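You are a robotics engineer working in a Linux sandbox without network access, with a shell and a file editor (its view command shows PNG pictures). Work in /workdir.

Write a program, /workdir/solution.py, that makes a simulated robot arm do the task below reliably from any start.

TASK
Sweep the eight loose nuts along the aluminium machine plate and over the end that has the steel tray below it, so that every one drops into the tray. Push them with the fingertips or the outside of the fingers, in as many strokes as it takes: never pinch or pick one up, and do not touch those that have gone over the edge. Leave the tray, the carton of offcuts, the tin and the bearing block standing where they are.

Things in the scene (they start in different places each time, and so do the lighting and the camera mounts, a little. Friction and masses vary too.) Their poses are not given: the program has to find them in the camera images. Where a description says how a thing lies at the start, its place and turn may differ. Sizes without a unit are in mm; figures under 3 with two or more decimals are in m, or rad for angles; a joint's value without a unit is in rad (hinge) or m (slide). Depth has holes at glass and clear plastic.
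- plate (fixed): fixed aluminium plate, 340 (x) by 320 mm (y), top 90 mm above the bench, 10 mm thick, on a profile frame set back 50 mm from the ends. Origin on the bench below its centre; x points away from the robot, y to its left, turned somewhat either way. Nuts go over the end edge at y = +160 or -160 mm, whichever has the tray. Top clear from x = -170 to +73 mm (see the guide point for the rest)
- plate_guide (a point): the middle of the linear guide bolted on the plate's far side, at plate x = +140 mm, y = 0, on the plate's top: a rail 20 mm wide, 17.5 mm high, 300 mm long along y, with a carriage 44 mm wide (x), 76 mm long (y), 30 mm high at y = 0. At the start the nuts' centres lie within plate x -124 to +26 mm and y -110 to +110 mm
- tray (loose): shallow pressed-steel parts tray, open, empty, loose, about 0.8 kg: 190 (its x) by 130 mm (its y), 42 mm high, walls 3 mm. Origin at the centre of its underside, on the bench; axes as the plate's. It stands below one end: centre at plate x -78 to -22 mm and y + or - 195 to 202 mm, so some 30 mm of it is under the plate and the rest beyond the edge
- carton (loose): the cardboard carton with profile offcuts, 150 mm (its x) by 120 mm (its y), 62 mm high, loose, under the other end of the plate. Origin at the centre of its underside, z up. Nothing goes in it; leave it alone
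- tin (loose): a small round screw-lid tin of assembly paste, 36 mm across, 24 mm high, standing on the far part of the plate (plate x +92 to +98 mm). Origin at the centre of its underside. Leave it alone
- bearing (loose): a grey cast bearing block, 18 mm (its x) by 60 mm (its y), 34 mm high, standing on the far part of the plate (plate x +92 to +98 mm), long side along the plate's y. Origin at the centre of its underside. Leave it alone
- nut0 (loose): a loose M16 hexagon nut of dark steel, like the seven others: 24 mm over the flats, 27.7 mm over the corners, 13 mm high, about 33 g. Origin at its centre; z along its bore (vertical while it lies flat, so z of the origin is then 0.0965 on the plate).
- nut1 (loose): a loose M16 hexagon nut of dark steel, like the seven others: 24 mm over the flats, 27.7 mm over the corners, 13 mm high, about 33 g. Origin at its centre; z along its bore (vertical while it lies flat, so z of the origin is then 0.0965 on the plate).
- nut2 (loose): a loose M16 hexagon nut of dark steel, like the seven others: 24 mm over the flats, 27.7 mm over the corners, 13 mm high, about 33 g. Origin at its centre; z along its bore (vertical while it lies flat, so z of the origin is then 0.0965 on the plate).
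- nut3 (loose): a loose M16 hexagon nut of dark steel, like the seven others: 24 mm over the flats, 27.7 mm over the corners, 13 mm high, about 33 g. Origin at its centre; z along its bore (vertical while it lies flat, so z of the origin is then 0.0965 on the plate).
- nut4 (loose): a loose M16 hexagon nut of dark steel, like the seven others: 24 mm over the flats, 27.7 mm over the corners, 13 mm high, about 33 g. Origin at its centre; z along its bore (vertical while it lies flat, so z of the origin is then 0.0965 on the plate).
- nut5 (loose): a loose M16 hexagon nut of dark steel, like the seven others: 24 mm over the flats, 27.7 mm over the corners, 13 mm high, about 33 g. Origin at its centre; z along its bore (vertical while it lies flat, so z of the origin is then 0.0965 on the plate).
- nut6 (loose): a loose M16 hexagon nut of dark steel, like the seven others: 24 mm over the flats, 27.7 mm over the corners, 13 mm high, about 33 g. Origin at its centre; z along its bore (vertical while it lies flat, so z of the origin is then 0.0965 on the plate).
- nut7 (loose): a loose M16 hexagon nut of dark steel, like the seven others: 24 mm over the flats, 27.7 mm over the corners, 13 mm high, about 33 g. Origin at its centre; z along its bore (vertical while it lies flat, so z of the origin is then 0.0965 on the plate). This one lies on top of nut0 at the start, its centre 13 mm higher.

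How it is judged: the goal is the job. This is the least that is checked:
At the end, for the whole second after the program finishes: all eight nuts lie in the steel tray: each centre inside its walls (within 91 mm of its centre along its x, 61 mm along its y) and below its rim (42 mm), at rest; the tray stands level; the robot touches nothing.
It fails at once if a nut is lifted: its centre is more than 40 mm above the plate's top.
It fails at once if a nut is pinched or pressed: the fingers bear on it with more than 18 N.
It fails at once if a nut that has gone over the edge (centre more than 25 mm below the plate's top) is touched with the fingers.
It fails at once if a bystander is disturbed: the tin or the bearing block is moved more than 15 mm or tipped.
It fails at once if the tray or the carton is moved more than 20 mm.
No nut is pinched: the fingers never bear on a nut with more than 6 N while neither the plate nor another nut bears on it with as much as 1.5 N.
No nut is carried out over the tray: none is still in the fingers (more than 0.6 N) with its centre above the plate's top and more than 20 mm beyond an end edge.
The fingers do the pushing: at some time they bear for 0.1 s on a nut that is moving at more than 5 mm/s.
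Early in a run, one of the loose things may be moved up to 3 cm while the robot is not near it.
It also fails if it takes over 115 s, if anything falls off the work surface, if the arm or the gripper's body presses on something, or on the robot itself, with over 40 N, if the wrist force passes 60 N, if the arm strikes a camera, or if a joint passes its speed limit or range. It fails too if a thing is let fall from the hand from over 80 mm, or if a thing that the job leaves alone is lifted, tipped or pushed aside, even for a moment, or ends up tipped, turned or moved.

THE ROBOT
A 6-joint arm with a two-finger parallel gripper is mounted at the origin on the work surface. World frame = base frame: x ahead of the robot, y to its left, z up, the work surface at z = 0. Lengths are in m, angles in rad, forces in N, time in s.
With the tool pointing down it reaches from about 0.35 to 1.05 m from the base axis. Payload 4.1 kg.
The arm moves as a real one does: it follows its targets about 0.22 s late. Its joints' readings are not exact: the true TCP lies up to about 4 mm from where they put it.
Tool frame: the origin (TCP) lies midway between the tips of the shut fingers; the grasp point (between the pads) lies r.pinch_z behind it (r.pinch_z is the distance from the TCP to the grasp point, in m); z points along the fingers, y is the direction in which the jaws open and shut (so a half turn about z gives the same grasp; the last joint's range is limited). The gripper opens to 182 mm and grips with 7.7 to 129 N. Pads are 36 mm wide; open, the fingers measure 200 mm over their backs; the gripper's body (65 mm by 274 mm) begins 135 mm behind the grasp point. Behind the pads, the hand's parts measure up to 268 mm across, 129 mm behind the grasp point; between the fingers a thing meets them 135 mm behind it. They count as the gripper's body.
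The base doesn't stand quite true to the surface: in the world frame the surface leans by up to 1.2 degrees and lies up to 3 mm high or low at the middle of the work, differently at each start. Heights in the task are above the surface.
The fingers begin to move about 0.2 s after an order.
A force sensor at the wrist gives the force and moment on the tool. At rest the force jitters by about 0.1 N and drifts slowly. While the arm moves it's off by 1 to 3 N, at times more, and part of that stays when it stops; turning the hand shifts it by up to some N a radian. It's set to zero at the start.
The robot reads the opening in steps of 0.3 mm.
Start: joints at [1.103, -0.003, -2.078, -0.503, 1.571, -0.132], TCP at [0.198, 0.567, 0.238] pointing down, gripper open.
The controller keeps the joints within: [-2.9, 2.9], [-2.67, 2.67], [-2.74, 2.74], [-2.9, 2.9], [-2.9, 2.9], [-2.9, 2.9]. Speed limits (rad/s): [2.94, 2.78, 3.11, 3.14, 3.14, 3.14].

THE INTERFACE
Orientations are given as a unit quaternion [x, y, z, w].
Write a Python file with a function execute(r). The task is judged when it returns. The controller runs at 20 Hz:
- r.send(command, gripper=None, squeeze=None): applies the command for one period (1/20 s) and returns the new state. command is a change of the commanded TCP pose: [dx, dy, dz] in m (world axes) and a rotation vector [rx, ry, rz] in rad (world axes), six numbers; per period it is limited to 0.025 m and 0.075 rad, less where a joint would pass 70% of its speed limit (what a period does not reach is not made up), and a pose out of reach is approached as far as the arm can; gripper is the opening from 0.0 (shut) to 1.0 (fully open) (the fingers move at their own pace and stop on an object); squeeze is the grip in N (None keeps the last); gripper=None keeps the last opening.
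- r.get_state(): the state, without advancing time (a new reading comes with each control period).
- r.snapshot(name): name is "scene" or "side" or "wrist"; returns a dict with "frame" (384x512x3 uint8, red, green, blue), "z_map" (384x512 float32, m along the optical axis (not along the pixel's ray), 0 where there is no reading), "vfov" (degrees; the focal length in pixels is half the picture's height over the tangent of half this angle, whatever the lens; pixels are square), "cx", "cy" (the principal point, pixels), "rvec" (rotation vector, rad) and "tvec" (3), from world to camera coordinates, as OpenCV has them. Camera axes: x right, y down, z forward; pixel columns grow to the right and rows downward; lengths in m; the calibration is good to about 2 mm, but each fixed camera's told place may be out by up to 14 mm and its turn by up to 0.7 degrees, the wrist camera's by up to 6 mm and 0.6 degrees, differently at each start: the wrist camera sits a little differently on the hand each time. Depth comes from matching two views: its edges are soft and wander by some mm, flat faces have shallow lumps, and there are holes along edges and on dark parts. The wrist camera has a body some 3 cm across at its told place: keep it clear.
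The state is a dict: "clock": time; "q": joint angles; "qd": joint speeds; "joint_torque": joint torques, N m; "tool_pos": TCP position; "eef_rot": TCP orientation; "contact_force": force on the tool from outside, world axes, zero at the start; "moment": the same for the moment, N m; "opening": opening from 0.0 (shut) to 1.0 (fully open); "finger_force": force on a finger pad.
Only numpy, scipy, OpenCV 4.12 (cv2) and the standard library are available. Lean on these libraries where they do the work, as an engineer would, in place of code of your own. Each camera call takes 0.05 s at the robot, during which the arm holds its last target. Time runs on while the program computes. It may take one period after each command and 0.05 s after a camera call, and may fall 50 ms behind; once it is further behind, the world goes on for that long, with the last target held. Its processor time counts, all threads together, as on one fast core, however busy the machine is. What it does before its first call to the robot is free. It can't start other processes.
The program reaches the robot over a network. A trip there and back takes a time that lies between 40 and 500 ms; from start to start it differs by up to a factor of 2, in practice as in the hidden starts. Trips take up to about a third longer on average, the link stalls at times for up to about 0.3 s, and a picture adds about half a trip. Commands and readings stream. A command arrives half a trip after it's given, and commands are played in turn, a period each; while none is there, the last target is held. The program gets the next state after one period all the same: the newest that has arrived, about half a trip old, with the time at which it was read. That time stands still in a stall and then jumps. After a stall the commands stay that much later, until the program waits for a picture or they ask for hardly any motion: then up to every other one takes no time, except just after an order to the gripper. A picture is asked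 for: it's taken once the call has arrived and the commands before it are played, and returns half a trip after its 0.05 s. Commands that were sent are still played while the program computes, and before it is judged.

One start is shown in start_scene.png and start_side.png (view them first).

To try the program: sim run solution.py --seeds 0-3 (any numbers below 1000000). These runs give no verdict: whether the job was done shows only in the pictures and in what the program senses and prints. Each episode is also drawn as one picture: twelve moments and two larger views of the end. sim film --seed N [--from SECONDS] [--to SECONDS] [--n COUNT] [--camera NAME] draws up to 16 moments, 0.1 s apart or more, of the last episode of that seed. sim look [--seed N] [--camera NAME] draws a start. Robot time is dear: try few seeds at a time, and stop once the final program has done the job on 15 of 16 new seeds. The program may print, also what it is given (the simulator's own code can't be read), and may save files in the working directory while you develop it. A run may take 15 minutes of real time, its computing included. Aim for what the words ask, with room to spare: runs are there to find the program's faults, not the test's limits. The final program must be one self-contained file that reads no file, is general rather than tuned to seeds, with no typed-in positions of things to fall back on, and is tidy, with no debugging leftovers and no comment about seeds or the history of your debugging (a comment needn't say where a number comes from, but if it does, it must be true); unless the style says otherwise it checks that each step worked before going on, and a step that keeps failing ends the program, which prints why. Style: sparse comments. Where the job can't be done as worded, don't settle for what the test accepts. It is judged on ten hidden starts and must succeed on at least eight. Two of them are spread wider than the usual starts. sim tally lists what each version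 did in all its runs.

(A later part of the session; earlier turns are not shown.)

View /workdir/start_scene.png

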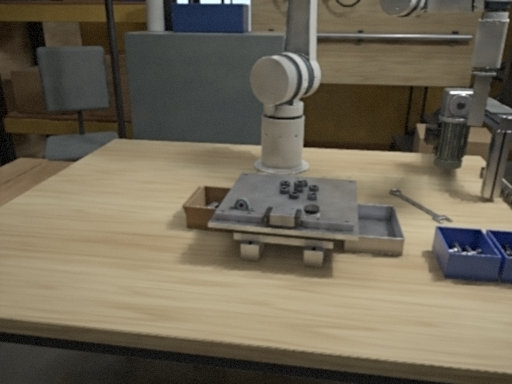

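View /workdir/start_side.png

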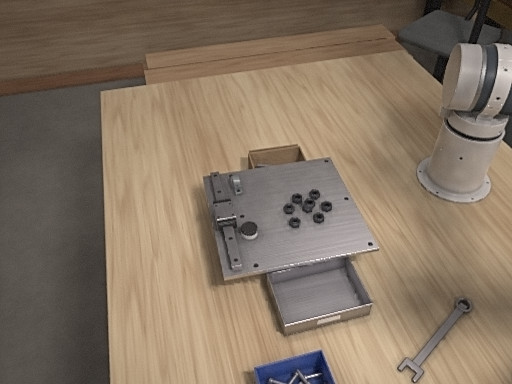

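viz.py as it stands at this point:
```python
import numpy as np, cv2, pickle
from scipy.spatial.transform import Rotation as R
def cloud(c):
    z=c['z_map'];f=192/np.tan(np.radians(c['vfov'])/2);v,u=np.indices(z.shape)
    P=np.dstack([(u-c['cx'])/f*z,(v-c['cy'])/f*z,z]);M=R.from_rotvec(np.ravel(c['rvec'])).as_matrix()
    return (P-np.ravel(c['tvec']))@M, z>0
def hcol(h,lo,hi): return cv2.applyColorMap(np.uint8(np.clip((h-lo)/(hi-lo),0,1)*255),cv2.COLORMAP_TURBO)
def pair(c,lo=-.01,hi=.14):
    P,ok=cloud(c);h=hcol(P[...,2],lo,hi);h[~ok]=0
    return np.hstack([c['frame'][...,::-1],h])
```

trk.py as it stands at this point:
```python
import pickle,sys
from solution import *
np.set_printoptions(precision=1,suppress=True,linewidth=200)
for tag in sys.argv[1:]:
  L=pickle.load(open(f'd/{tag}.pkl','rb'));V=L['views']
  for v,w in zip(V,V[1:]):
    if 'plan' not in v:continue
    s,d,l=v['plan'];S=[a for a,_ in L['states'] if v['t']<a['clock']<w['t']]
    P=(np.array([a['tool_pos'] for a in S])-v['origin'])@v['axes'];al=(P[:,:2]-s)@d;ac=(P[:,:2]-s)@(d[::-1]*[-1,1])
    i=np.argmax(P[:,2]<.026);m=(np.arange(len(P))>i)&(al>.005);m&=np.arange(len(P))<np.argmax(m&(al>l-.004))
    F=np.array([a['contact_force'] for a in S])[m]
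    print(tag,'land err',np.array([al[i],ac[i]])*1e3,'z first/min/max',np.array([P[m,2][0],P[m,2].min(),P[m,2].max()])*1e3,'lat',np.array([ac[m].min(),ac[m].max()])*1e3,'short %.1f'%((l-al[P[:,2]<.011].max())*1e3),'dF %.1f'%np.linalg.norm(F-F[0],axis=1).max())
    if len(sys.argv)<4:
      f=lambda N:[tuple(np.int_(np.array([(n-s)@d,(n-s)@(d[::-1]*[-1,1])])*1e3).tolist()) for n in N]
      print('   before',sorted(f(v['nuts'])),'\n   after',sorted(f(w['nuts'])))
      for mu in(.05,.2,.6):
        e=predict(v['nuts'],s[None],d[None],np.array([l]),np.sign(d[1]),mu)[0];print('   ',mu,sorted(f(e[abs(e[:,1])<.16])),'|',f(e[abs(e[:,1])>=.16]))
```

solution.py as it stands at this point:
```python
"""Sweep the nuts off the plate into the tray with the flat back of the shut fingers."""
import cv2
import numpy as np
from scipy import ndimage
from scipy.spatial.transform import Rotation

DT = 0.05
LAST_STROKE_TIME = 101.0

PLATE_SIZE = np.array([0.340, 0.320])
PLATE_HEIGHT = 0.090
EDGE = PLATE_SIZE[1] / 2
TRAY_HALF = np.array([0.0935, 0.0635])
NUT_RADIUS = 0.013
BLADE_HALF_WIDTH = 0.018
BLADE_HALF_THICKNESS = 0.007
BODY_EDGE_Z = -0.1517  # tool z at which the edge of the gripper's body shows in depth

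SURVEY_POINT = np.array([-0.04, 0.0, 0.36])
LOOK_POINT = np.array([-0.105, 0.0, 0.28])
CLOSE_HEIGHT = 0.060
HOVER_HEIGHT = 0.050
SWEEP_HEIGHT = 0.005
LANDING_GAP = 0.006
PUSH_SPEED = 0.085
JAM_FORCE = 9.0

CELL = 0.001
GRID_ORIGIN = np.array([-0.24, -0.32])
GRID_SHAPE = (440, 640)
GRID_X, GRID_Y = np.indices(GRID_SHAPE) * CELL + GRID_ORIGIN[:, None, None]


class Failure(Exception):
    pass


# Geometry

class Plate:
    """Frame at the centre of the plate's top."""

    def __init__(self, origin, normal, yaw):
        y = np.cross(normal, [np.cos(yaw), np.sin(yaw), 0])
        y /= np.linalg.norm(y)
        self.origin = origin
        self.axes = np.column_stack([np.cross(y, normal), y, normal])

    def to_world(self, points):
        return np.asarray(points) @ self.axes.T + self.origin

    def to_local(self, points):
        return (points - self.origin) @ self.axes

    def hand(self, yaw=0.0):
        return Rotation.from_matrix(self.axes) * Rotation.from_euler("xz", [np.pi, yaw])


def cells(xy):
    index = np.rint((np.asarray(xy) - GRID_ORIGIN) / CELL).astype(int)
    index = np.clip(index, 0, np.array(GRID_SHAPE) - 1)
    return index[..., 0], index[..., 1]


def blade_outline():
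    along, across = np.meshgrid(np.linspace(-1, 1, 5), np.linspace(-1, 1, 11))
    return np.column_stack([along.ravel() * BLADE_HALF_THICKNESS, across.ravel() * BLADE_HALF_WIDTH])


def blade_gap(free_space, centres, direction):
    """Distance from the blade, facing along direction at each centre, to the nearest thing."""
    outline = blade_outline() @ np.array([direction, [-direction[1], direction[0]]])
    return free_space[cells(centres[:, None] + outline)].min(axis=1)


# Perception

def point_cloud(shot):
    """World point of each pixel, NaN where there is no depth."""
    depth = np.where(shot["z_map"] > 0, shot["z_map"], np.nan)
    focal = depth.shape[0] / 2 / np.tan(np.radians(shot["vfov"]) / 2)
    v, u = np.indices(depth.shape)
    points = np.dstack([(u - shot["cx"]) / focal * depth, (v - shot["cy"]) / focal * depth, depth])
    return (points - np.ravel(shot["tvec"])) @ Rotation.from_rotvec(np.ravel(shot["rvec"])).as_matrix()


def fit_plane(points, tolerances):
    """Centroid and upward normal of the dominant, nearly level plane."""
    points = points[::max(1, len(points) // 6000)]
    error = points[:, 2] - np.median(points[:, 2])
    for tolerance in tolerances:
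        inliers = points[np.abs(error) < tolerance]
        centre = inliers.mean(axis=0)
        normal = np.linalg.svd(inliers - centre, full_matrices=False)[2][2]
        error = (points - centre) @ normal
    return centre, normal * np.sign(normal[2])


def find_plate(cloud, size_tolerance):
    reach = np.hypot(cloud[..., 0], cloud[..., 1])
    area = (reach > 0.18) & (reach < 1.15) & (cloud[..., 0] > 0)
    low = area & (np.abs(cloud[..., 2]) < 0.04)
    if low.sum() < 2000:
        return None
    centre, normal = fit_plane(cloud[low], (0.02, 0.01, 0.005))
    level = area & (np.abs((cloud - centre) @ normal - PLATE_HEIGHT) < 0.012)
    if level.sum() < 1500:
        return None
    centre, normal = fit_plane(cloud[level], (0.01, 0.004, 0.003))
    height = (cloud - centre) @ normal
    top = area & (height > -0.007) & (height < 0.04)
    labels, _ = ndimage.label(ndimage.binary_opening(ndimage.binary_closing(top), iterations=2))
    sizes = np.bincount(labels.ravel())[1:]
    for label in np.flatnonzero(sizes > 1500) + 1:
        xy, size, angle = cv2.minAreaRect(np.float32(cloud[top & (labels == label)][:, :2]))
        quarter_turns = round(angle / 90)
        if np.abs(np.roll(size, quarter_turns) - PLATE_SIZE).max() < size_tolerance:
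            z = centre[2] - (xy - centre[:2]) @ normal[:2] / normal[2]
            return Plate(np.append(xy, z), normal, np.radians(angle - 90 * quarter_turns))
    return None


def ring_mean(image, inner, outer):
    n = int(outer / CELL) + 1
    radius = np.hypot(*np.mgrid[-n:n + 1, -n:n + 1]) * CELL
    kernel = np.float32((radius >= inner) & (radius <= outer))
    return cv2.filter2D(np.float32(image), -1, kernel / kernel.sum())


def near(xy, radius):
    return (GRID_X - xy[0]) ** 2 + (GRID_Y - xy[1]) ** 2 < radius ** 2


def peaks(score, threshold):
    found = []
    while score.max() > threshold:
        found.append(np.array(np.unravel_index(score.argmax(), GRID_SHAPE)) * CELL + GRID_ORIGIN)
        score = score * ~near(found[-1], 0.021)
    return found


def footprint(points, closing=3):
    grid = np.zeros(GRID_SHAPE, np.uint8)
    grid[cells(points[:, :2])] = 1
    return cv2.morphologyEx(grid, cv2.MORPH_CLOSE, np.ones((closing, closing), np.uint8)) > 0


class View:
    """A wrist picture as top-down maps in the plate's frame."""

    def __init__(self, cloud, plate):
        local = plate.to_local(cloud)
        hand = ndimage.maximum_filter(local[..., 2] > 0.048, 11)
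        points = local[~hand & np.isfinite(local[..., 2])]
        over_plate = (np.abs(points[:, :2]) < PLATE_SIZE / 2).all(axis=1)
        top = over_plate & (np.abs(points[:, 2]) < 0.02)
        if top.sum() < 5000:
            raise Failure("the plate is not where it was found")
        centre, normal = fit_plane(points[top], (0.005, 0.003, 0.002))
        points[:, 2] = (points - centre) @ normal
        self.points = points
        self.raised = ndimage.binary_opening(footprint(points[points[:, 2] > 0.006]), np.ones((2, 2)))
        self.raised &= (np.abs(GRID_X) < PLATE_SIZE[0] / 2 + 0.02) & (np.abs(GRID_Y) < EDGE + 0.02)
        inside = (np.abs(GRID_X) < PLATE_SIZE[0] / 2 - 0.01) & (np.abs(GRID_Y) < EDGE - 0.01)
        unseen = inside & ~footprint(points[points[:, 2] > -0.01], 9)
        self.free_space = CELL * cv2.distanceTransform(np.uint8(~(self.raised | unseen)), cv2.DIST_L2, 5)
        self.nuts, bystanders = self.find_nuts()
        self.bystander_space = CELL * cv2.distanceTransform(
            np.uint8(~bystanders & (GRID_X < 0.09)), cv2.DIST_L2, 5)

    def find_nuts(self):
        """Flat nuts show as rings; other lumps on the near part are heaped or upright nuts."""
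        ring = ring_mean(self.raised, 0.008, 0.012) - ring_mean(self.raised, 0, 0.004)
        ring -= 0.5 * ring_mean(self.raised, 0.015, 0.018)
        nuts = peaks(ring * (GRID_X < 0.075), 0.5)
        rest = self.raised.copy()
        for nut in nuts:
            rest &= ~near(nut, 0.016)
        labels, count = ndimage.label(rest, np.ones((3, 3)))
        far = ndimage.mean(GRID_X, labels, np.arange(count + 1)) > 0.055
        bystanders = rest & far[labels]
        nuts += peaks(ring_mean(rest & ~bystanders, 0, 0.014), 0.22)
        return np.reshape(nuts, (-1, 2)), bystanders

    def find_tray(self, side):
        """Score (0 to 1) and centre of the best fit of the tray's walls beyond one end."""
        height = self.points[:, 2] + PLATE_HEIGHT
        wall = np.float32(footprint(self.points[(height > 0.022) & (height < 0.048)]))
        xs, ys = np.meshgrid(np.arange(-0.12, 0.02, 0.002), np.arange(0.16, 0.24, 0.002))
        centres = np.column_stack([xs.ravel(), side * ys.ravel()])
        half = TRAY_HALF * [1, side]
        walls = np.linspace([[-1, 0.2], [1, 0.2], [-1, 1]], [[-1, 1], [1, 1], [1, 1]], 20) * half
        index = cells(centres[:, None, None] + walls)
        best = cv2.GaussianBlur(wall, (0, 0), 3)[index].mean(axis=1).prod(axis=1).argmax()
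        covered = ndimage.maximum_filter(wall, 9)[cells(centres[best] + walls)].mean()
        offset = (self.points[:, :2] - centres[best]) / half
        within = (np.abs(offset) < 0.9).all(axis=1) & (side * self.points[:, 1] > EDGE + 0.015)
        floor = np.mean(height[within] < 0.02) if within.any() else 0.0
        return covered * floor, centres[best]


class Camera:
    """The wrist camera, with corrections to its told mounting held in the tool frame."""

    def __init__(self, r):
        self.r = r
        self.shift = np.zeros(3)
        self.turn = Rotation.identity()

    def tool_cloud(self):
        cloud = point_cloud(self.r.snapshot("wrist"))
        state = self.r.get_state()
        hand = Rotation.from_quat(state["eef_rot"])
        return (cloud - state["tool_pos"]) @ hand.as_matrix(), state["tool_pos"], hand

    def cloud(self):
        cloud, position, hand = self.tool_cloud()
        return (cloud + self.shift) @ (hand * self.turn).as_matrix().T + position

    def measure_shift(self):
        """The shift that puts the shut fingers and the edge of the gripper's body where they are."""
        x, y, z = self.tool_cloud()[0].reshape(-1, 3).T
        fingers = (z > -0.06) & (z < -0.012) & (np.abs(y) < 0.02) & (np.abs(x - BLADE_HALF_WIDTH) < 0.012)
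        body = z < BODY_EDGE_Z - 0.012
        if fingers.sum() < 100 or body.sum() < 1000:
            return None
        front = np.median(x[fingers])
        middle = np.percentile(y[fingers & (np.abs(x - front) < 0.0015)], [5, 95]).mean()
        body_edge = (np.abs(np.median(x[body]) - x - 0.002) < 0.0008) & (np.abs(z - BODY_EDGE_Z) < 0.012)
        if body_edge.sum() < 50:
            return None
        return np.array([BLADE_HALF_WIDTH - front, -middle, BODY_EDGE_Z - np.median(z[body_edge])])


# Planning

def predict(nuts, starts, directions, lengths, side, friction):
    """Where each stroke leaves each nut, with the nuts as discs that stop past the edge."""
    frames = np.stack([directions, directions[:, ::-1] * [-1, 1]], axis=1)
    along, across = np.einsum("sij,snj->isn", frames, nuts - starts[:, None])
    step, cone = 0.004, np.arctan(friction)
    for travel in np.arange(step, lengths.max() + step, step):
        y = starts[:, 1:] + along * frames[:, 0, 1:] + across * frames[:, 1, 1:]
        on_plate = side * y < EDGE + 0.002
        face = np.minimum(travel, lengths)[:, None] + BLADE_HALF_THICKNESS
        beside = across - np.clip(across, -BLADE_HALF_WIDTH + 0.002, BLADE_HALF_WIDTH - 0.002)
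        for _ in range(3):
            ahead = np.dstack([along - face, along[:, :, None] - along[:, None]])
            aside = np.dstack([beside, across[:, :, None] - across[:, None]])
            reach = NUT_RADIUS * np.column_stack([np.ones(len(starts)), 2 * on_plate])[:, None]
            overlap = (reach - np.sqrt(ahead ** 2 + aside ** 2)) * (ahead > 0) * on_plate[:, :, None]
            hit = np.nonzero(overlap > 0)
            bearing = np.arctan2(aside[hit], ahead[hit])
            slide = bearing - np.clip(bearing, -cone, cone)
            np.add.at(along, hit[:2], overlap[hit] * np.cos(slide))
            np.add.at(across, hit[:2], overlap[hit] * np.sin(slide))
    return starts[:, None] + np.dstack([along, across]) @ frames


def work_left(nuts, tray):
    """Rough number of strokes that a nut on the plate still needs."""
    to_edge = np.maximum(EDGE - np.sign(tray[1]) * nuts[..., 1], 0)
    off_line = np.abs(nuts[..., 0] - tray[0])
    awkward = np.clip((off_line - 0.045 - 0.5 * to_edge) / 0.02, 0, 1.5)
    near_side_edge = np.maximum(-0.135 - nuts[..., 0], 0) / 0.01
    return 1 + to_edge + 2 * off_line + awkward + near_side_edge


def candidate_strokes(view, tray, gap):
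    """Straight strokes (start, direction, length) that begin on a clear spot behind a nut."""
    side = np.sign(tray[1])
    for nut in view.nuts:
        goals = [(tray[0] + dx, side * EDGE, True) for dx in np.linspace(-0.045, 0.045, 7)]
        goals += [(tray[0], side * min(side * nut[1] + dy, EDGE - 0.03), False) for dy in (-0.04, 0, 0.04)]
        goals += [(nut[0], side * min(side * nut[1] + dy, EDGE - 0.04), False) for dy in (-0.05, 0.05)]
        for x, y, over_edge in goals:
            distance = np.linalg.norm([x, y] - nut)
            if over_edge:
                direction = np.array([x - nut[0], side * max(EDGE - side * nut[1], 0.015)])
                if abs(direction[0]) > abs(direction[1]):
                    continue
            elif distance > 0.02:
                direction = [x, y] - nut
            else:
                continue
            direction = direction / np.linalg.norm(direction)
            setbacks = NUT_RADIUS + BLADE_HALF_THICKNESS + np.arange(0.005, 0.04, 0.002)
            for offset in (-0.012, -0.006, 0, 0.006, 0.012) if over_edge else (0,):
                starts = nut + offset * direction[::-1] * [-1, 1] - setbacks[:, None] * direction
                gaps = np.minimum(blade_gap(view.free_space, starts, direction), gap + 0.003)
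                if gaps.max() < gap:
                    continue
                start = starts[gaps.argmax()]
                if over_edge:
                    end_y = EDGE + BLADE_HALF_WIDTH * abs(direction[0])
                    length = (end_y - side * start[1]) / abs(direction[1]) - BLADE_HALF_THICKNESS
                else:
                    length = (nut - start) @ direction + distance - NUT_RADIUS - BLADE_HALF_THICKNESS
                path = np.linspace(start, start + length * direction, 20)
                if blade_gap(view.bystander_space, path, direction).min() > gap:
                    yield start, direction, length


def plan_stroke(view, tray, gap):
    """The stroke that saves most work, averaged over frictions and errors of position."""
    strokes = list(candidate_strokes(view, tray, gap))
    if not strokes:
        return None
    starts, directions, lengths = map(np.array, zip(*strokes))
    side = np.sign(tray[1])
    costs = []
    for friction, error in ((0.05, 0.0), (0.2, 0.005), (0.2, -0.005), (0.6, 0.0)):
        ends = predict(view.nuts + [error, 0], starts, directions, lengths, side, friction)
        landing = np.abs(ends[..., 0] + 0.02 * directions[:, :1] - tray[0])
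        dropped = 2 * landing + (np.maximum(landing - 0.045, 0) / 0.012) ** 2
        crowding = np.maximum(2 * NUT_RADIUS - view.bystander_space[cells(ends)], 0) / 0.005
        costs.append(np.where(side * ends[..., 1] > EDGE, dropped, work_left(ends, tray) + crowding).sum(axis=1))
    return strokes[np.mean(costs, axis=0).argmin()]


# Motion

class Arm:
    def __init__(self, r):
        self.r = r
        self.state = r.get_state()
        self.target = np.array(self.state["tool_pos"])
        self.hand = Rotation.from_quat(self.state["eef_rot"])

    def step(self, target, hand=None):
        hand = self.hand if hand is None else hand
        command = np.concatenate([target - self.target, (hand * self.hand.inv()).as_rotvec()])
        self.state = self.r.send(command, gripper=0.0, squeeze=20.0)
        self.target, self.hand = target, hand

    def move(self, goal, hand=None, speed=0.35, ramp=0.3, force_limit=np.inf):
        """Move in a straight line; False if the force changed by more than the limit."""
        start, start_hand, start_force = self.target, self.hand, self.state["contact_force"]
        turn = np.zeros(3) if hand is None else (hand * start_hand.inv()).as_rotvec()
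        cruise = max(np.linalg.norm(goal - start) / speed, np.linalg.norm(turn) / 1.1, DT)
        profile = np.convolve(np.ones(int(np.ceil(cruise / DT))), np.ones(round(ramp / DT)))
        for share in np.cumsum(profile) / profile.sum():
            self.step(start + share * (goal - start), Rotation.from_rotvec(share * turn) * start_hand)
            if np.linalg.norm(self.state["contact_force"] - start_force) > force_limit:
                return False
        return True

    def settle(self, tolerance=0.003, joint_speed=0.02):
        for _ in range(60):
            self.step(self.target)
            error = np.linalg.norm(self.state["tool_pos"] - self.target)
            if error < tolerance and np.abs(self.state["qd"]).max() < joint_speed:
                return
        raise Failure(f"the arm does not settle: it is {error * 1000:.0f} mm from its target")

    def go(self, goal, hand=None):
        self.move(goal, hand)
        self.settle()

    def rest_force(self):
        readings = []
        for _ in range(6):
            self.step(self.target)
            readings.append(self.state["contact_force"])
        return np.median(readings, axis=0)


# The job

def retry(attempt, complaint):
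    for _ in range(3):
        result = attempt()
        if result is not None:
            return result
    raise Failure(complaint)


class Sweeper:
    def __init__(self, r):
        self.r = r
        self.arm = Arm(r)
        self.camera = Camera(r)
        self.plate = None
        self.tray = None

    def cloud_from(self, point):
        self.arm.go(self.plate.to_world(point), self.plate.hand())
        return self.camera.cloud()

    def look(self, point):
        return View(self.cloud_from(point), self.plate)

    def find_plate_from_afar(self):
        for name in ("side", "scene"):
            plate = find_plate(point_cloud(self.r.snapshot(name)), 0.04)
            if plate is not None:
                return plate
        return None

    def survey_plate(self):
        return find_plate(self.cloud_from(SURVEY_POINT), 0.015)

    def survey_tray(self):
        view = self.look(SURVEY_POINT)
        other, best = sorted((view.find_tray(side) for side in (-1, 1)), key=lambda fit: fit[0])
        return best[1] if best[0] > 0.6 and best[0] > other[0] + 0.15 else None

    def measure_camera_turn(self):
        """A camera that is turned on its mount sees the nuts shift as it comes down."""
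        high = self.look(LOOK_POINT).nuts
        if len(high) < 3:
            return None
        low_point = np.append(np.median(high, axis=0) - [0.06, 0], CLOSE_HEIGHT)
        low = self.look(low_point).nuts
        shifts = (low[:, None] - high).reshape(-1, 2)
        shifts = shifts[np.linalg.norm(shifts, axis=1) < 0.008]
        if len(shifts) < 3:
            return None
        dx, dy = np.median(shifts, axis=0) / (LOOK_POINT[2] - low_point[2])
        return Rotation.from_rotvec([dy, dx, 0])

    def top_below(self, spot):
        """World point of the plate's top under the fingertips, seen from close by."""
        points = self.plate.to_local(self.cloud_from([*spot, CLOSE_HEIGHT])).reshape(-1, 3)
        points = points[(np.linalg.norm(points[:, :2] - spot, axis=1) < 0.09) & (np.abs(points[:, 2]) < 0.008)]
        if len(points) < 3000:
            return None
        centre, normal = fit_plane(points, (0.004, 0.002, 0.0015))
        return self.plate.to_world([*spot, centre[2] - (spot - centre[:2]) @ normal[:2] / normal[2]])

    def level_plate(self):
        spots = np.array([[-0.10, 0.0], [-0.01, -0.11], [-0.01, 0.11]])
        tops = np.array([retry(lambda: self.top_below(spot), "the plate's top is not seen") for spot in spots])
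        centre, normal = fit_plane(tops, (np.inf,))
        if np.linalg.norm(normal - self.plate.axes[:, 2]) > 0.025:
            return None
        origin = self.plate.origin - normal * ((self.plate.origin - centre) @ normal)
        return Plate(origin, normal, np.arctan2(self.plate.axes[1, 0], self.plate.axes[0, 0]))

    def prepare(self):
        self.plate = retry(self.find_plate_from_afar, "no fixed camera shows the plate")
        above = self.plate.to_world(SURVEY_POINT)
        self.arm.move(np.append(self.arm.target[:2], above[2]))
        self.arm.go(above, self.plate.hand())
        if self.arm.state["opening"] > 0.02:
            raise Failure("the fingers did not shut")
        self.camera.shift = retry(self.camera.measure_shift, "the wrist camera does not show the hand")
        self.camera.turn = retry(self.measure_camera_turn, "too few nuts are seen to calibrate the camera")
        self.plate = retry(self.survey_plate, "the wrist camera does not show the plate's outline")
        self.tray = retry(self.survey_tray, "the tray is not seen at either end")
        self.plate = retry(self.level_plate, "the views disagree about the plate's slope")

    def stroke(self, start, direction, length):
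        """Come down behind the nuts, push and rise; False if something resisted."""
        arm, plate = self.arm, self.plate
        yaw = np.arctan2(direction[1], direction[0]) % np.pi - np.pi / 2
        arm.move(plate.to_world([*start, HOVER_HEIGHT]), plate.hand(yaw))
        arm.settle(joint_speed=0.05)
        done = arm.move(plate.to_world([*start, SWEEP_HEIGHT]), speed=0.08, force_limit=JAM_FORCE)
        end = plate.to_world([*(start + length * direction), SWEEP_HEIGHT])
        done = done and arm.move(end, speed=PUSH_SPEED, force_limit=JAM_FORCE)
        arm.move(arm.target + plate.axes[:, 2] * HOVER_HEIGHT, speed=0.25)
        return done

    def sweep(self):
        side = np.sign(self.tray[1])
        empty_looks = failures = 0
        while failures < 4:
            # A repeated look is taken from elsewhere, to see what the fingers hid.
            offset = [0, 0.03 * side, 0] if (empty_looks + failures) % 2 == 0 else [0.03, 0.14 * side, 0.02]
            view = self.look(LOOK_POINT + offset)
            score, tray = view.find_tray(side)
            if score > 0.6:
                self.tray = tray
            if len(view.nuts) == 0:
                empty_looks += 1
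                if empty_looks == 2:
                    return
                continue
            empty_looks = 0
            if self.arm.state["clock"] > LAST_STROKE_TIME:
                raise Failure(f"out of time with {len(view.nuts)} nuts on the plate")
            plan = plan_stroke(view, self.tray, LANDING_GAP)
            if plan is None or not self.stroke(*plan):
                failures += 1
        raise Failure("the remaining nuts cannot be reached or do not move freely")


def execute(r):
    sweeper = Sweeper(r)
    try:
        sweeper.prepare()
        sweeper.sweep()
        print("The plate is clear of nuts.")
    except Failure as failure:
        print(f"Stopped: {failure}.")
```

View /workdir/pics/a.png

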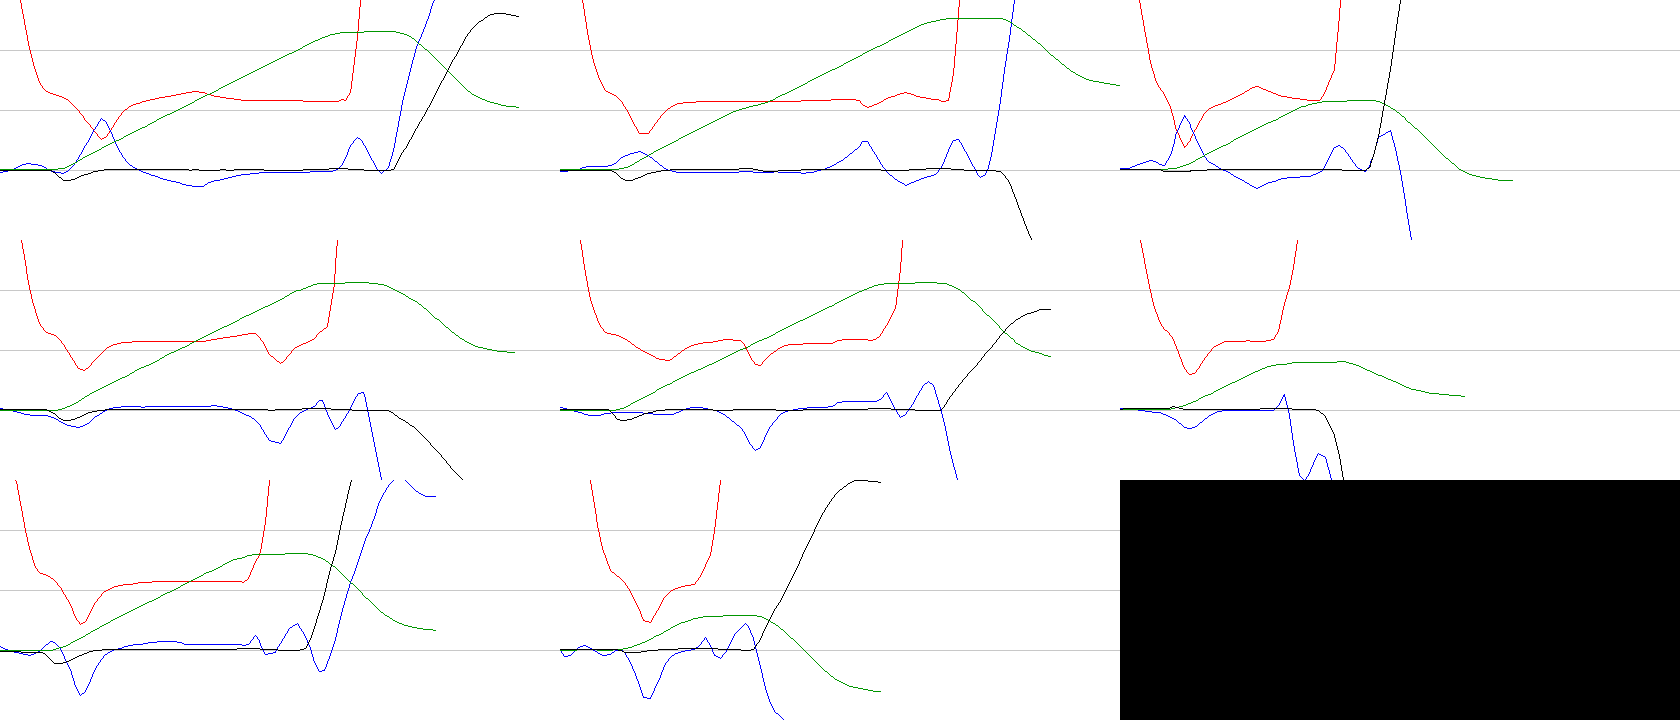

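```bash
cd /workdir; cat > ed.py <<'E'
s=open('solution.py').read()
def rep(a,b):
    global s
    assert s.count(a)==1,a
    s=s.replace(a,b)
rep('SWEEP_HEIGHT = 0.005','SWEEP_HEIGHT = 0.0068  # the tips dip by a few mm when a joint reverses')
rep('LAST_STROKE_TIME = 101.0','LAST_STROKE_TIME = 101.0\nLAST_LOOK_TIME = 106.0')
rep('LOOK_POINT = np.array([-0.105, 0.0, 0.28])','LOOK_POINT = np.array([-0.10, 0.0, 0.28])')
rep('BLADE_HALF_THICKNESS = 0.007\n','BLADE_HALF_THICKNESS = 0.007\nBLADE_HOLD = 0.012  # a nut further from the middle than this rolls off the blade\n')
rep('np.clip(across, -BLADE_HALF_WIDTH + 0.002, BLADE_HALF_WIDTH - 0.002)\n','np.clip(across, -BLADE_HOLD, BLADE_HOLD)\n        beside *= NUT_RADIUS / (NUT_RADIUS + BLADE_HALF_WIDTH - BLADE_HOLD)\n')
rep('((0.05, 0.0), (0.2, 0.005), (0.2, -0.005), (0.6, 0.0))','((0.0, 0.002), (0.0, -0.002), (0.15, 0.007), (0.15, -0.007), (0.5, 0.0))')
rep('''    return strokes[np.mean(costs, axis=0).argmin()]
''','''        # A bunch of nuts fans out unpredictably, so it must leave near the middle of the tray.
        bunch = (side * ends[..., 1] > EDGE - 0.05) & (np.linalg.norm(ends - view.nuts, axis=2) > 0.012)
        spread = np.interp(bunch.sum(axis=1), [1, 2, 3, 4], [0.01, 0.035, 0.05, 0.06])
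        exit_offset = np.abs(starts[:, 0] + lengths * directions[:, 0] - tray[0])
        costs[-1] += bunch.any(axis=1) * np.maximum(exit_offset + spread - 0.06, 0) / 0.015
    return strokes[(2 * np.mean(costs, axis=0) + np.max(costs, axis=0)).argmin()]
''')
rep('def candidate_strokes(view, tray, gap):','def candidate_strokes(view, tray):')
rep('gap + 0.003)','LANDING_GAP + 0.004)');rep('gaps.max() < gap','gaps.max() < LANDING_GAP');rep('.min() > gap:','.min() > LANDING_GAP:')
rep('def plan_stroke(view, tray, gap):','def plan_stroke(view, tray):');rep('candidate_strokes(view, tray, gap))','candidate_strokes(view, tray))')
rep('''force_limit=JAM_FORCE)
        arm.move(arm.target + plate.axes[:, 2] * HOVER_HEIGHT, speed=0.25)''','''ramp=0.6, force_limit=JAM_FORCE)
        if not done:
            arm.move(arm.state["tool_pos"], speed=0.25, ramp=0.1)
        arm.move(arm.target + plate.axes[:, 2] * HOVER_HEIGHT, speed=0.25)''')
rep('''        return covered * floor, centres[best]
''','''        return covered * floor, centres[best]

    def beside_tray(self, tray):
        """Maps of the lumps and of the bare bench in a band around the tray."""
        height = self.points[:, 2] + PLATE_HEIGHT
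        outside = np.maximum(np.abs(GRID_X - tray[0]) - TRAY_HALF[0], np.abs(GRID_Y - tray[1]) - TRAY_HALF[1])
        band = (outside > 0.008) & (outside < 0.08) & (np.abs(GRID_Y) > EDGE)
        lumps = footprint(self.points[(height > 0.008) & (height < 0.03)])
        return band & lumps, band & footprint(self.points[height < 0.005])
''')
a=s.index('    def sweep(self)')
s=s[:a]+'''    def track_tray(self, view):
        score, tray = view.find_tray(np.sign(self.tray[1]))
        if score > 0.6:
            self.tray = tray

    def sweep(self):
        side = np.sign(self.tray[1])
        empty_looks = failures = 0
        before = None
        while failures < 4:
            # A repeated look is taken from elsewhere, to see what the fingers hid.
            offset = [0, 0.03 * side, 0] if (empty_looks + failures) % 2 == 0 else [0, 0.12 * side, 0.02]
            view = self.look(LOOK_POINT + offset)
            self.track_tray(view)
            if self.bare_bench is None:
                self.bare_bench = view.beside_tray(self.tray)[1]
            if len(view.nuts) == 0:
                empty_looks += 1
                if empty_looks == 2 or self.arm.state["clock"] > LAST_LOOK_TIME:
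                    return
                continue
            empty_looks = 0
            if self.arm.state["clock"] > LAST_STROKE_TIME:
                raise Failure(f"out of time with {len(view.nuts)} nuts seen on the plate")
            if before is not None and cdist(before, view.nuts).min(axis=1).max() < 0.006:
                failures += 1
            plan = plan_stroke(view, self.tray)
            if plan is not None and self.stroke(*plan):
                before = view.nuts
            else:
                before = None
                failures += 1
        raise Failure("the remaining nuts cannot be reached or do not move when pushed")

    def check_for_spills(self):
        if self.arm.state["clock"] > LAST_LOOK_TIME:
            raise Failure("the plate is clear, but there is no time to look round the tray")
        view = self.look([self.tray[0] - 0.04, np.sign(self.tray[1]) * (EDGE + 0.11), 0.22])
        spilt = view.beside_tray(self.tray)[0] & self.bare_bench
        if ring_mean(spilt, 0, 0.014).max() > 0.25:
            raise Failure("the plate is clear, but a nut lies beside the tray")


def execute(r):
    sweeper = Sweeper(r)
    try:
        sweeper.prepare()
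        sweeper.sweep()
        sweeper.check_for_spills()
        print("Done: the plate is clear and no nut is seen beside the tray.")
    except Failure as failure:
        print(f"Stopped: {failure}.")
'''
rep('        self.tray = None\n','        self.tray = None\n        self.bare_bench = None\n')
rep('from scipy.spatial.transform','from scipy.spatial.distance import cdist\nfrom scipy.spatial.transform')
open('solution.py','w').write(s)
E
python3 ed.py
cat > ends.py <<'E'
import sys,pickle,cv2,numpy as np
ims=[]
for tag in sys.argv[1:]:
    L=pickle.load(open(f'd/{tag}.pkl','rb'));c=L['shots'][-1][1];v=L['views'][-1]
    side=np.sign(((L['shots'][-1][2]['tool_pos']-v['origin'])@v['axes'])[1])
    u=int(272+side*52);im=c['frame'][0:230,u-85:u+85,::-1]
    im=np.uint8(255*(cv2.resize(im,None,fx=2.8,fy=2.8,interpolation=cv2.INTER_CUBIC)/255)**.55);cv2.putText(im,tag,(5,20),0,.7,(0,0,255),2);ims.append(im)
while len(ims)%4:ims.append(ims[0]*0)
cv2.imwrite('pics/e.png',np.vstack([np.hstack(ims[i:i+4]) for i in range(0,len(ims),4)]))
E
cat > go.sh <<'E'
cat solution.py tail.py > dev.py; sim run dev.py --seeds $1 | tee out.txt | grep -v -e drawn -e printed; T=$(awk '/tag/{print $2}' out.txt); python3 trk.py $T; python3 ends.py $T
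E
bash go.sh 6-9
```

View /workdir/pics/e.png

```text
seed 6: ran (59.57 s, 1.2 s of it while the program computed)
  peaks (forces smoothed over 0.04 s; joint_speed as a share of its limit): {'wrist_N': 2.72, 'joint_speed': 0.34}
    level (array([90.4]), array([14.3, -3.6])) t 18.1917 shift [ 2.6 -1.5  3.6] turn [0.  4.5 0. ] plate [520.7 -33.2  89.3] [997.5  67.9 -20.2] [ 20.5  -3.6 999.8]
    20.3 n 7 tray [-22. 198.] start [-71.8 -47.4] dir [2.6 9.7] len 213 True
    29.1 n 5 tray [-22. 198.] start [ 20.6 -25.4] dir [-2.5  9.7] len 189 True
    37.5 n 3 tray [-22. 198.] start [-14.7 -57.8] dir [-1.4  9.9] len 216 True
    46.0 n 1 tray [-22. 198.] start [-109.    12.1] dir [4.  9.1] len 163 True
    Done: the plate is clear and no nut is seen beside the tray.
    end 57.6417
    tag 3263
seed 7: ran (59.03 s, 1.1 s of it while the program computed)
  peaks (forces smoothed over 0.04 s; joint_speed as a share of its limit): {'wrist_N': 2.77, 'joint_speed': 0.34}
    level (array([89.7]), array([ -9.1, -16.4])) t 18.1333 shift [2.4 1.5 0.5] turn [4.5 9.1 0. ] plate [505.6  28.9  88.8] [ 977.8 -209.4    2.5] [ -5.5 -13.8 999.9]
    20.3 n 7 tray [-56. 196.] start [ 15.8 -22. ] dir [-3.4  9.4] len 193 True
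    28.9 n 5 tray [-56. 196.] start [-97.7 -18.3] dir [2.7 9.6] len 183 True
    37.3 n 3 tray [-58. 194.] start [-41.2 -43.6] dir [-1.8  9.8] len 203 True
    46.0 n 1 tray [-56. 196.] start [-107.8   29.3] dir [2.1 9.8] len 130 True
    Done: the plate is clear and no nut is seen beside the tray.
    end 57.0917
    tag 1932
seed 8: ran (58.88 s, 1.31 s of it while the program computed)
  peaks (forces smoothed over 0.04 s; joint_speed as a share of its limit): {'wrist_N': 2.82, 'joint_speed': 0.33}
    level (array([88.]), array([7.6, 1.8])) t 17.4417 shift [3.6 2.  1. ] turn [9.1 4.5 0. ] plate [561.5  54.5  88.3] [999.7 -21.  -10.9] [ 10.9   1.5 999.9]
    19.6 n 7 tray [ -42. -198.] start [-56.8  55.2] dir [  0.3 -10. ] len 209 True
    28.3 n 4 tray [ -42. -196.] start [26.9 17. ] dir [-4.  -9.2] len 194 True
    36.8 n 3 tray [ -42. -196.] start [-111.8   25.7] dir [ 2.8 -9.6] len 192 True
    45.0 n 1 tray [ -42. -198.] start [-14.   51.2] dir [-1.  -9.9] len 207 True
    Done: the plate is clear and no nut is seen beside the tray.
    end 56.9583
    tag 1250
seed 9: ran (56.93 s, 1.19 s of it while the program computed)
  peaks (forces smoothed over 0.04 s; joint_speed as a share of its limit): {'wrist_N': 2.79, 'joint_speed': 0.33}
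    level (array([87.8]), array([14.2,  7.2])) t 17.0917 shift [ 1.1 -2.3  0.8] turn [ 4.5 -4.5  0. ] plate [561.9  13.8  88. ] [987.3 157.6 -20.1] [ 19.1   8.1 999.8]
    19.2 n 7 tray [-72. 200.] start [ -9.3 -29.5] dir [-2.7  9.6] len 195 True
    27.6 n 5 tray [-70. 200.] start [-85.2 -25.7] dir [-0.5 10. ] len 180 True
    35.6 n 3 tray [-70. 200.] start [-43.1 -35.8] dir [-0.3 10. ] len 189 True
    43.8 n 1 tray [-70. 200.] start [24.7 21.4] dir [-4.7  8.8] len 159 True
    Done: the plate is clear and no nut is seen beside the tray.
    end 55.1167
    tag 6039
4 run
3263 land err [0.5 0.1] z first/min/max [7.9 4.4 8.1] lat [-0.9  4.1] short 0.7 dF 1.9
3263 land err [ 0.6 -0.3] z first/min/max [4.8 4.8 7.6] lat [-0.5  2.7] short 1.1 dF 1.9
3263 land err [ 0.4 -0.2] z first/min/max [5.2 5.  7.7] lat [-0.6  2.1] short -0.8 dF 2.0
3263 land err [0.3 0.1] z first/min/max [6.1 3.9 7.6] lat [-0.4  4.3] short 0.0 dF 1.8
1932 land err [ 0.  -0.1] z first/min/max [7.6 5.3 8.3] lat [-1.4  2.6] short 0.4 dF 1.8
1932 land err [ 0.4 -0.1] z first/min/max [4.1 4.1 8.8] lat [-1.5  3.9] short 1.0 dF 2.1
1932 land err [0.1 0.1] z first/min/max [8.  4.5 8. ] lat [-0.8  4. ] short 0.6 dF 2.6
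1932 land err [0.5 0.2] z first/min/max [5.6 4.1 7.9] lat [-0.4  4.8] short -0.0 dF 2.0
1250 land err [-0.1  0.1] z first/min/max [6.4 5.2 7.9] lat [-2.7  0.9] short 1.1 dF 2.2
1250 land err [-0.5 -0.2] z first/min/max [4.5 4.5 7.6] lat [-3.5  0.2] short 2.1 dF 2.0
1250 land err [-0.5 -0. ] z first/min/max [7.3 4.2 8.1] lat [-3.9  1.4] short 1.2 dF 1.7
1250 land err [-0.5 -0. ] z first/min/max [5.3 4.9 7.5] lat [-1.9  0.3] short 1.5 dF 2.2
6039 land err [ 0.1 -0.1] z first/min/max [4.8 4.7 7.6] lat [-0.5  2.8] short 1.0 dF 2.9
6039 land err [ 0.3 -0.1] z first/min/max [6.1 5.3 8. ] lat [-0.9  2.5] short -0.0 dF 3.0
6039 land err [ 0.3 -0.1] z first/min/max [6.5 5.  7.7] lat [-0.4  2.6] short 0.2 dF 2.4
6039 land err [ 0.3 -0.2] z first/min/max [5.2 4.5 7.6] lat [-0.5  0.8] short 0.7 dF 1.7
```

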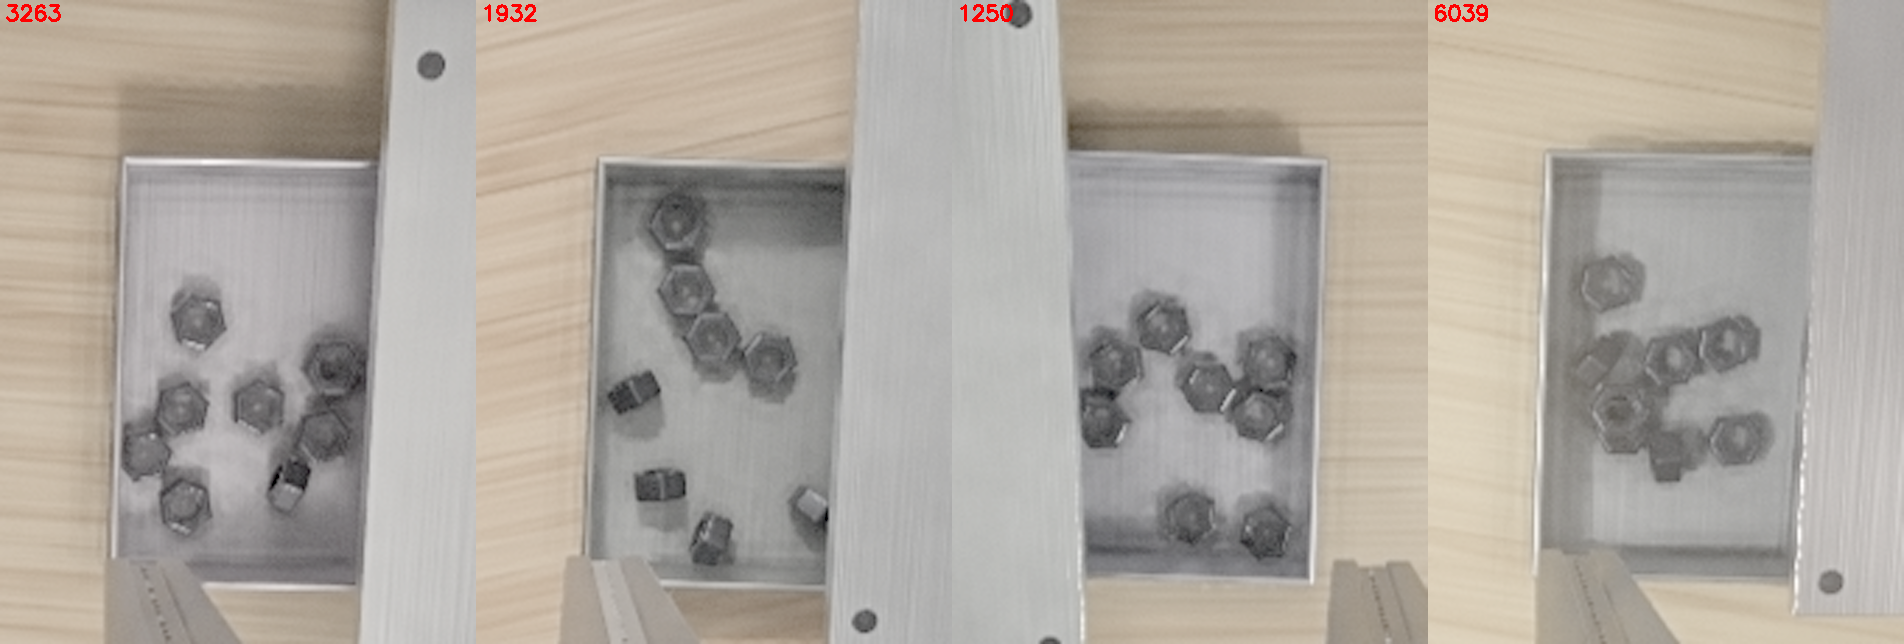

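```bash
cd /workdir; cat > ed.py <<'E'
s=open('solution.py').read()
def rep(a,b):
    global s
    assert s.count(a)==1,a
    s=s.replace(a,b)
rep('[-0.04, 0.0, 0.36]','[-0.03, 0.0, 0.43]')
rep('self.look(SURVEY_POINT)','self.look(LOOK_POINT)')
rep('above = self.plate.to_world(SURVEY_POINT)','above = self.plate.to_world(LOOK_POINT + [0, 0, 0.06])')
rep('(GRID_X < 0.075), 0.5)','(GRID_X < 0.075), 0.55)')
open('solution.py','w').write(s)
E
python3 ed.py
cat > ends.py <<'E'
import sys,pickle,cv2,numpy as np
from viz import hcol
from solution import *
ims=[]
for tag in sys.argv[1:]:
    L=pickle.load(open(f'd/{tag}.pkl','rb'));c=L['shots'][-1][1];v=L['views'][-1]
    side=np.sign(((L['shots'][-1][2]['tool_pos']-v['origin'])@v['axes'])[1])
    u=int(268+side*48);sl=np.s_[40:225,u-65:u+65];h=((v['cloud']-v['origin'])@v['axes'])[...,2]+.09
    im=np.hstack([np.uint8(255*(c['frame'][sl][...,::-1]/255)**.65),hcol(np.nan_to_num(h[sl]),0,.045)])
    im=cv2.resize(im,None,fx=3,fy=3,interpolation=cv2.INTER_CUBIC);cv2.putText(im,tag,(5,20),0,.7,(0,0,255),2);ims.append(im)
    q=np.array([a['q'] for a,_ in L['states']]);p=np.array([a['tool_pos'] for a,_ in L['states']]);pl=Plate(v['origin'],v['axes'][:,2],np.arctan2(v['axes'][1,0],v['axes'][0,0]))
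    w=View(L['views'][2]['cloud'],pl)
    print(tag,'q3 min %.2f'%q[:,2].min(),'r min %.3f'%np.hypot(p[:,0],p[:,1]).min(),'tray/carton score',[round(float(w.find_tray(s)[0]),2) for s in(side,-side)])
while len(ims)%2:ims.append(ims[0]*0)
cv2.imwrite('pics/e.png',np.vstack([np.hstack(ims[i:i+2]) for i in range(0,len(ims),2)]))
E
python3 ends.py 3263 1932 1250 6039
cat > st.py <<'E'
from solution import *
np.set_printoptions(precision=0,suppress=True,linewidth=200)
rng=np.random.default_rng(0)
class V:
    def __init__(s,n):
        s.nuts=n;by=near((.092,.07),.018)|((abs(GRID_X-.092)<.009)&(abs(GRID_Y+.06)<.03));r=by.copy()
        for p in n:r|=near(p,.0145)
        s.free_space=CELL*cv2.distanceTransform(np.uint8(~r),2,5);s.bystander_space=CELL*cv2.distanceTransform(np.uint8(~by&(GRID_X<.09)),2,5)
def run(n,tx,verb=0):
    n=np.array(n,float);tray=np.array([tx,.198]);worst=0
    for k in range(14):
        if not len(n):return k,round(worst*1e3)
        p=plan_stroke(V(n),tray)
        if p is None:return 'none',n*1e3
        s,d,l=p;e=predict(n+rng.normal(0,.0015,n.shape),s[None],d[None],np.array([l]),1,rng.uniform(0,.3))[0]
        if verb:print('   ',s*1e3,d*100,round(l*1e3))
        o=e[:,1]>EDGE
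        if o.any():worst=max(worst,abs(e[o,0]+.02*d[0]-tx).max())
        n=e[~o]
    return 'stuck',n*1e3
for n,tx in [([[-.135,.15]],-.05),([[-.13,.157]],-.05),([[.04,.15]],-.07),([[.055,.08]],-.078),([[.056,.04]],-.078),([[.05,-.06]],-.078),([[-.154,.11]],-.022),([[-.12,.15],[-.145,.148]],-.05),([[.02,.15],[.045,.148]],-.05)]:print(n,tx,run(n,tx,1))
for i in range(24):
    c=np.array([rng.uniform(-.07,-.03),rng.uniform(-.06,.06)]);a=np.arange(6)*np.pi/3+rng.uniform(0,1)+rng.normal(0,.08,6);r=rng.uniform(.036,.056,6)
    print(run(np.vstack([c,c+np.c_[r*np.cos(a),r*np.sin(a)]]),rng.choice([-.105,-.078,-.022,.005])),end=' ')
E
python3 st.py
```

View /workdir/pics/e.png

```text
3263 q3 min -2.65 r min 0.412 tray/carton score [0.99, 0.25]
1932 q3 min -2.68 r min 0.405 tray/carton score [0.99, 0.25]
1250 q3 min -2.56 r min 0.455 tray/carton score [0.98, 0.3]
6039 q3 min -2.53 r min 0.452 tray/carton score [1.0, 0.34]
    [-167.  158.] [ 97. -23.] 100
    [-56.  99.] [  0. 100.] 54
[[-0.135, 0.15]] -0.05 (2, 0)
    [-161.  168.] [ 95. -32.] 97
    [-43. 101.] [ -2. 100.] 52
[[-0.13, 0.157]] -0.05 (2, 2)
    [ 70. 156.] [-98. -18.] 123
    [-76.  99.] [  0. 100.] 54
[[0.04, 0.15]] -0.07 (2, 1)
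[[0.055, 0.08]] -0.078 ('none', array([[55., 80.]]))
[[0.056, 0.04]] -0.078 ('none', array([[56., 40.]]))
    [  63. -112.] [-35.  94.] 290
[[0.05, -0.06]] -0.078 (1, 38)
    [-187.  105.] [99. 15.] 147
    [-16.  98.] [ -1. 100.] 55
[[-0.154, 0.11]] -0.022 (2, 1)
    [-175.  154.] [ 98. -19.] 108
    [-57.  98.] [  1. 100.] 56
[[-0.12, 0.15], [-0.145, 0.148]] -0.05 (2, 14)
    [ 66. 176.] [-87. -50.] 114
    [-21.  73.] [-51.  86.] 104
[[0.02, 0.15], [0.045, 0.148]] -0.05 (2, 43)
(3, 29) (4, 32) (4, 19) (4, 29) (6, 34) (4, 42) (5, 44) (4, 45) (4, 24) (4, 39) (4, 33) (6, 39) (3, 27) (4, 25) (4, 38) (4, 31) (5, 15) (5, 35) (5, 40) (6, 34) (4, 38) (6, 42) (6, 24) (5, 34)
```

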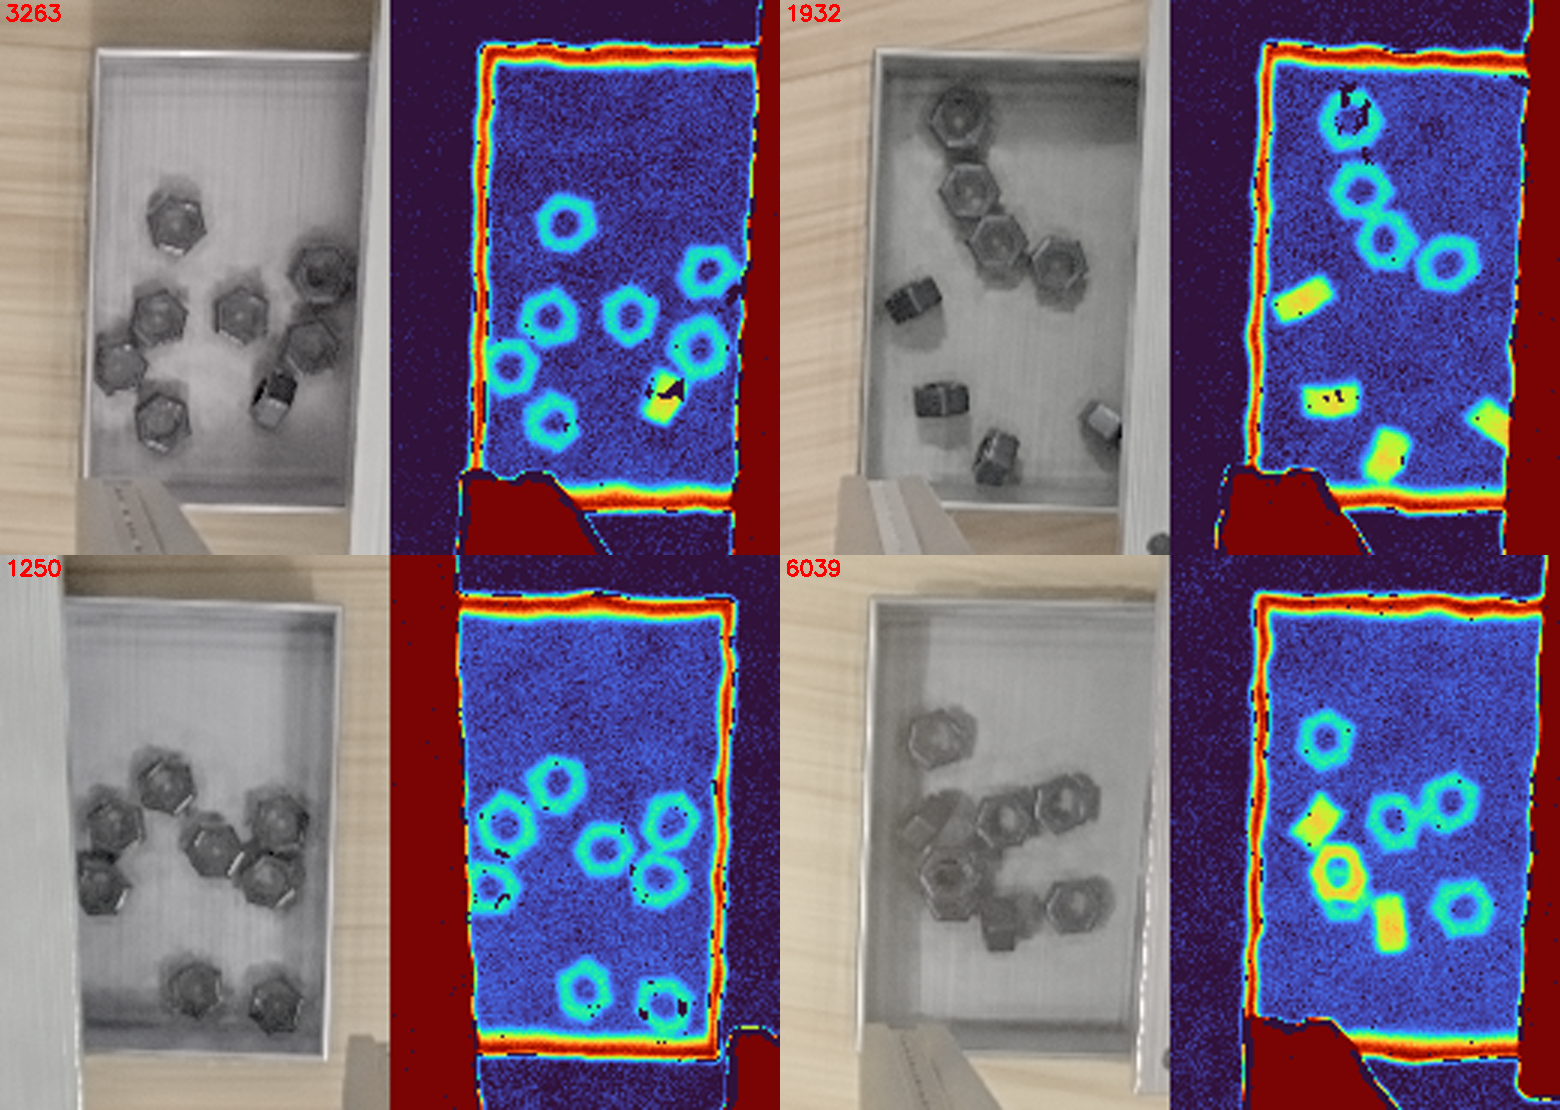

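```bash
cd /workdir; cat > kin.py <<'E'
import pickle,numpy as np
from scipy.optimize import fsolve
from scipy.spatial.transform import Rotation as R
np.set_printoptions(precision=4,suppress=True,linewidth=200)
S=[a for t in(3263,1932,1250,6039,542,9815,2140) for a,_ in pickle.load(open(f'd/{t}.pkl','rb'))['states']]
q=np.array([a['q'] for a in S]);p=np.array([a['tool_pos'] for a in S]);Z=R.from_quat([a['eef_rot'] for a in S]).as_matrix()[:,:,2]
c,s=np.cos(q[:,0]),np.sin(q[:,0]);u=p[:,0]*c+p[:,1]*s;v=-p[:,0]*s+p[:,1]*c;zu=Z[:,0]*c+Z[:,1]*s
print('offset',v.mean(),np.linalg.lstsq(np.c_[q[:,1:4],np.ones(len(q))],zu,rcond=None)[0])
a=-q[:,1];b=a-q[:,2]
A=np.c_[np.sin(a),np.sin(b),zu,np.ones(len(a))];w=np.linalg.lstsq(A,u,rcond=None)[0];print(w,(A@w-u).std())
z0=(p[:,2]-w[0]*np.cos(a)-w[1]*np.cos(b));print(z0.mean(),z0.std())
for z in(.09,.14,.37):
  for t in(0,3,6):
    t=np.radians(t);o=[]
    for r in(.33,.35,.37,.38,.39,.40,.41):
      U=np.sqrt(r*r-v.mean()**2)-w[3]+w[2]*np.sin(t);H=z-z0.mean()-w[2]*(1-np.cos(t));o.append(-np.arccos((U*U+H*H-w[0]**2-w[1]**2)/2/w[0]/w[1]))
    print(z,round(np.degrees(t)),np.array(o))
E
python3 kin.py
```

```text
offset 0.07973994725649032 [-0.9999  0.9999 -0.9999  1.5706]
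[-0.0708  0.2053  0.1389  0.3714] 0.016970351514302734
0.4489187077539093 0.12481195669853194
0.09 0 [nan nan nan nan nan nan nan]
0.09 3 [nan nan nan nan nan nan nan]
0.09 6 [nan nan nan nan nan nan nan]
0.14 0 [nan nan nan nan nan nan nan]
0.14 3 [nan nan nan nan nan nan nan]
0.14 6 [nan nan nan nan nan nan nan]
0.37 0 [nan nan nan nan nan nan nan]
0.37 3 [nan nan nan nan nan nan nan]
0.37 6 [nan nan nan nan nan nan nan]
/workdir/kin.py:16: RuntimeWarning: invalid value encountered in arccos
  U=np.sqrt(r*r-v.mean()**2)-w[3]+w[2]*np.sin(t);H=z-z0.mean()-w[2]*(1-np.cos(t));o.append(-np.arccos((U*U+H*H-w[0]**2-w[1]**2)/2/w[0]/w[1]))
```

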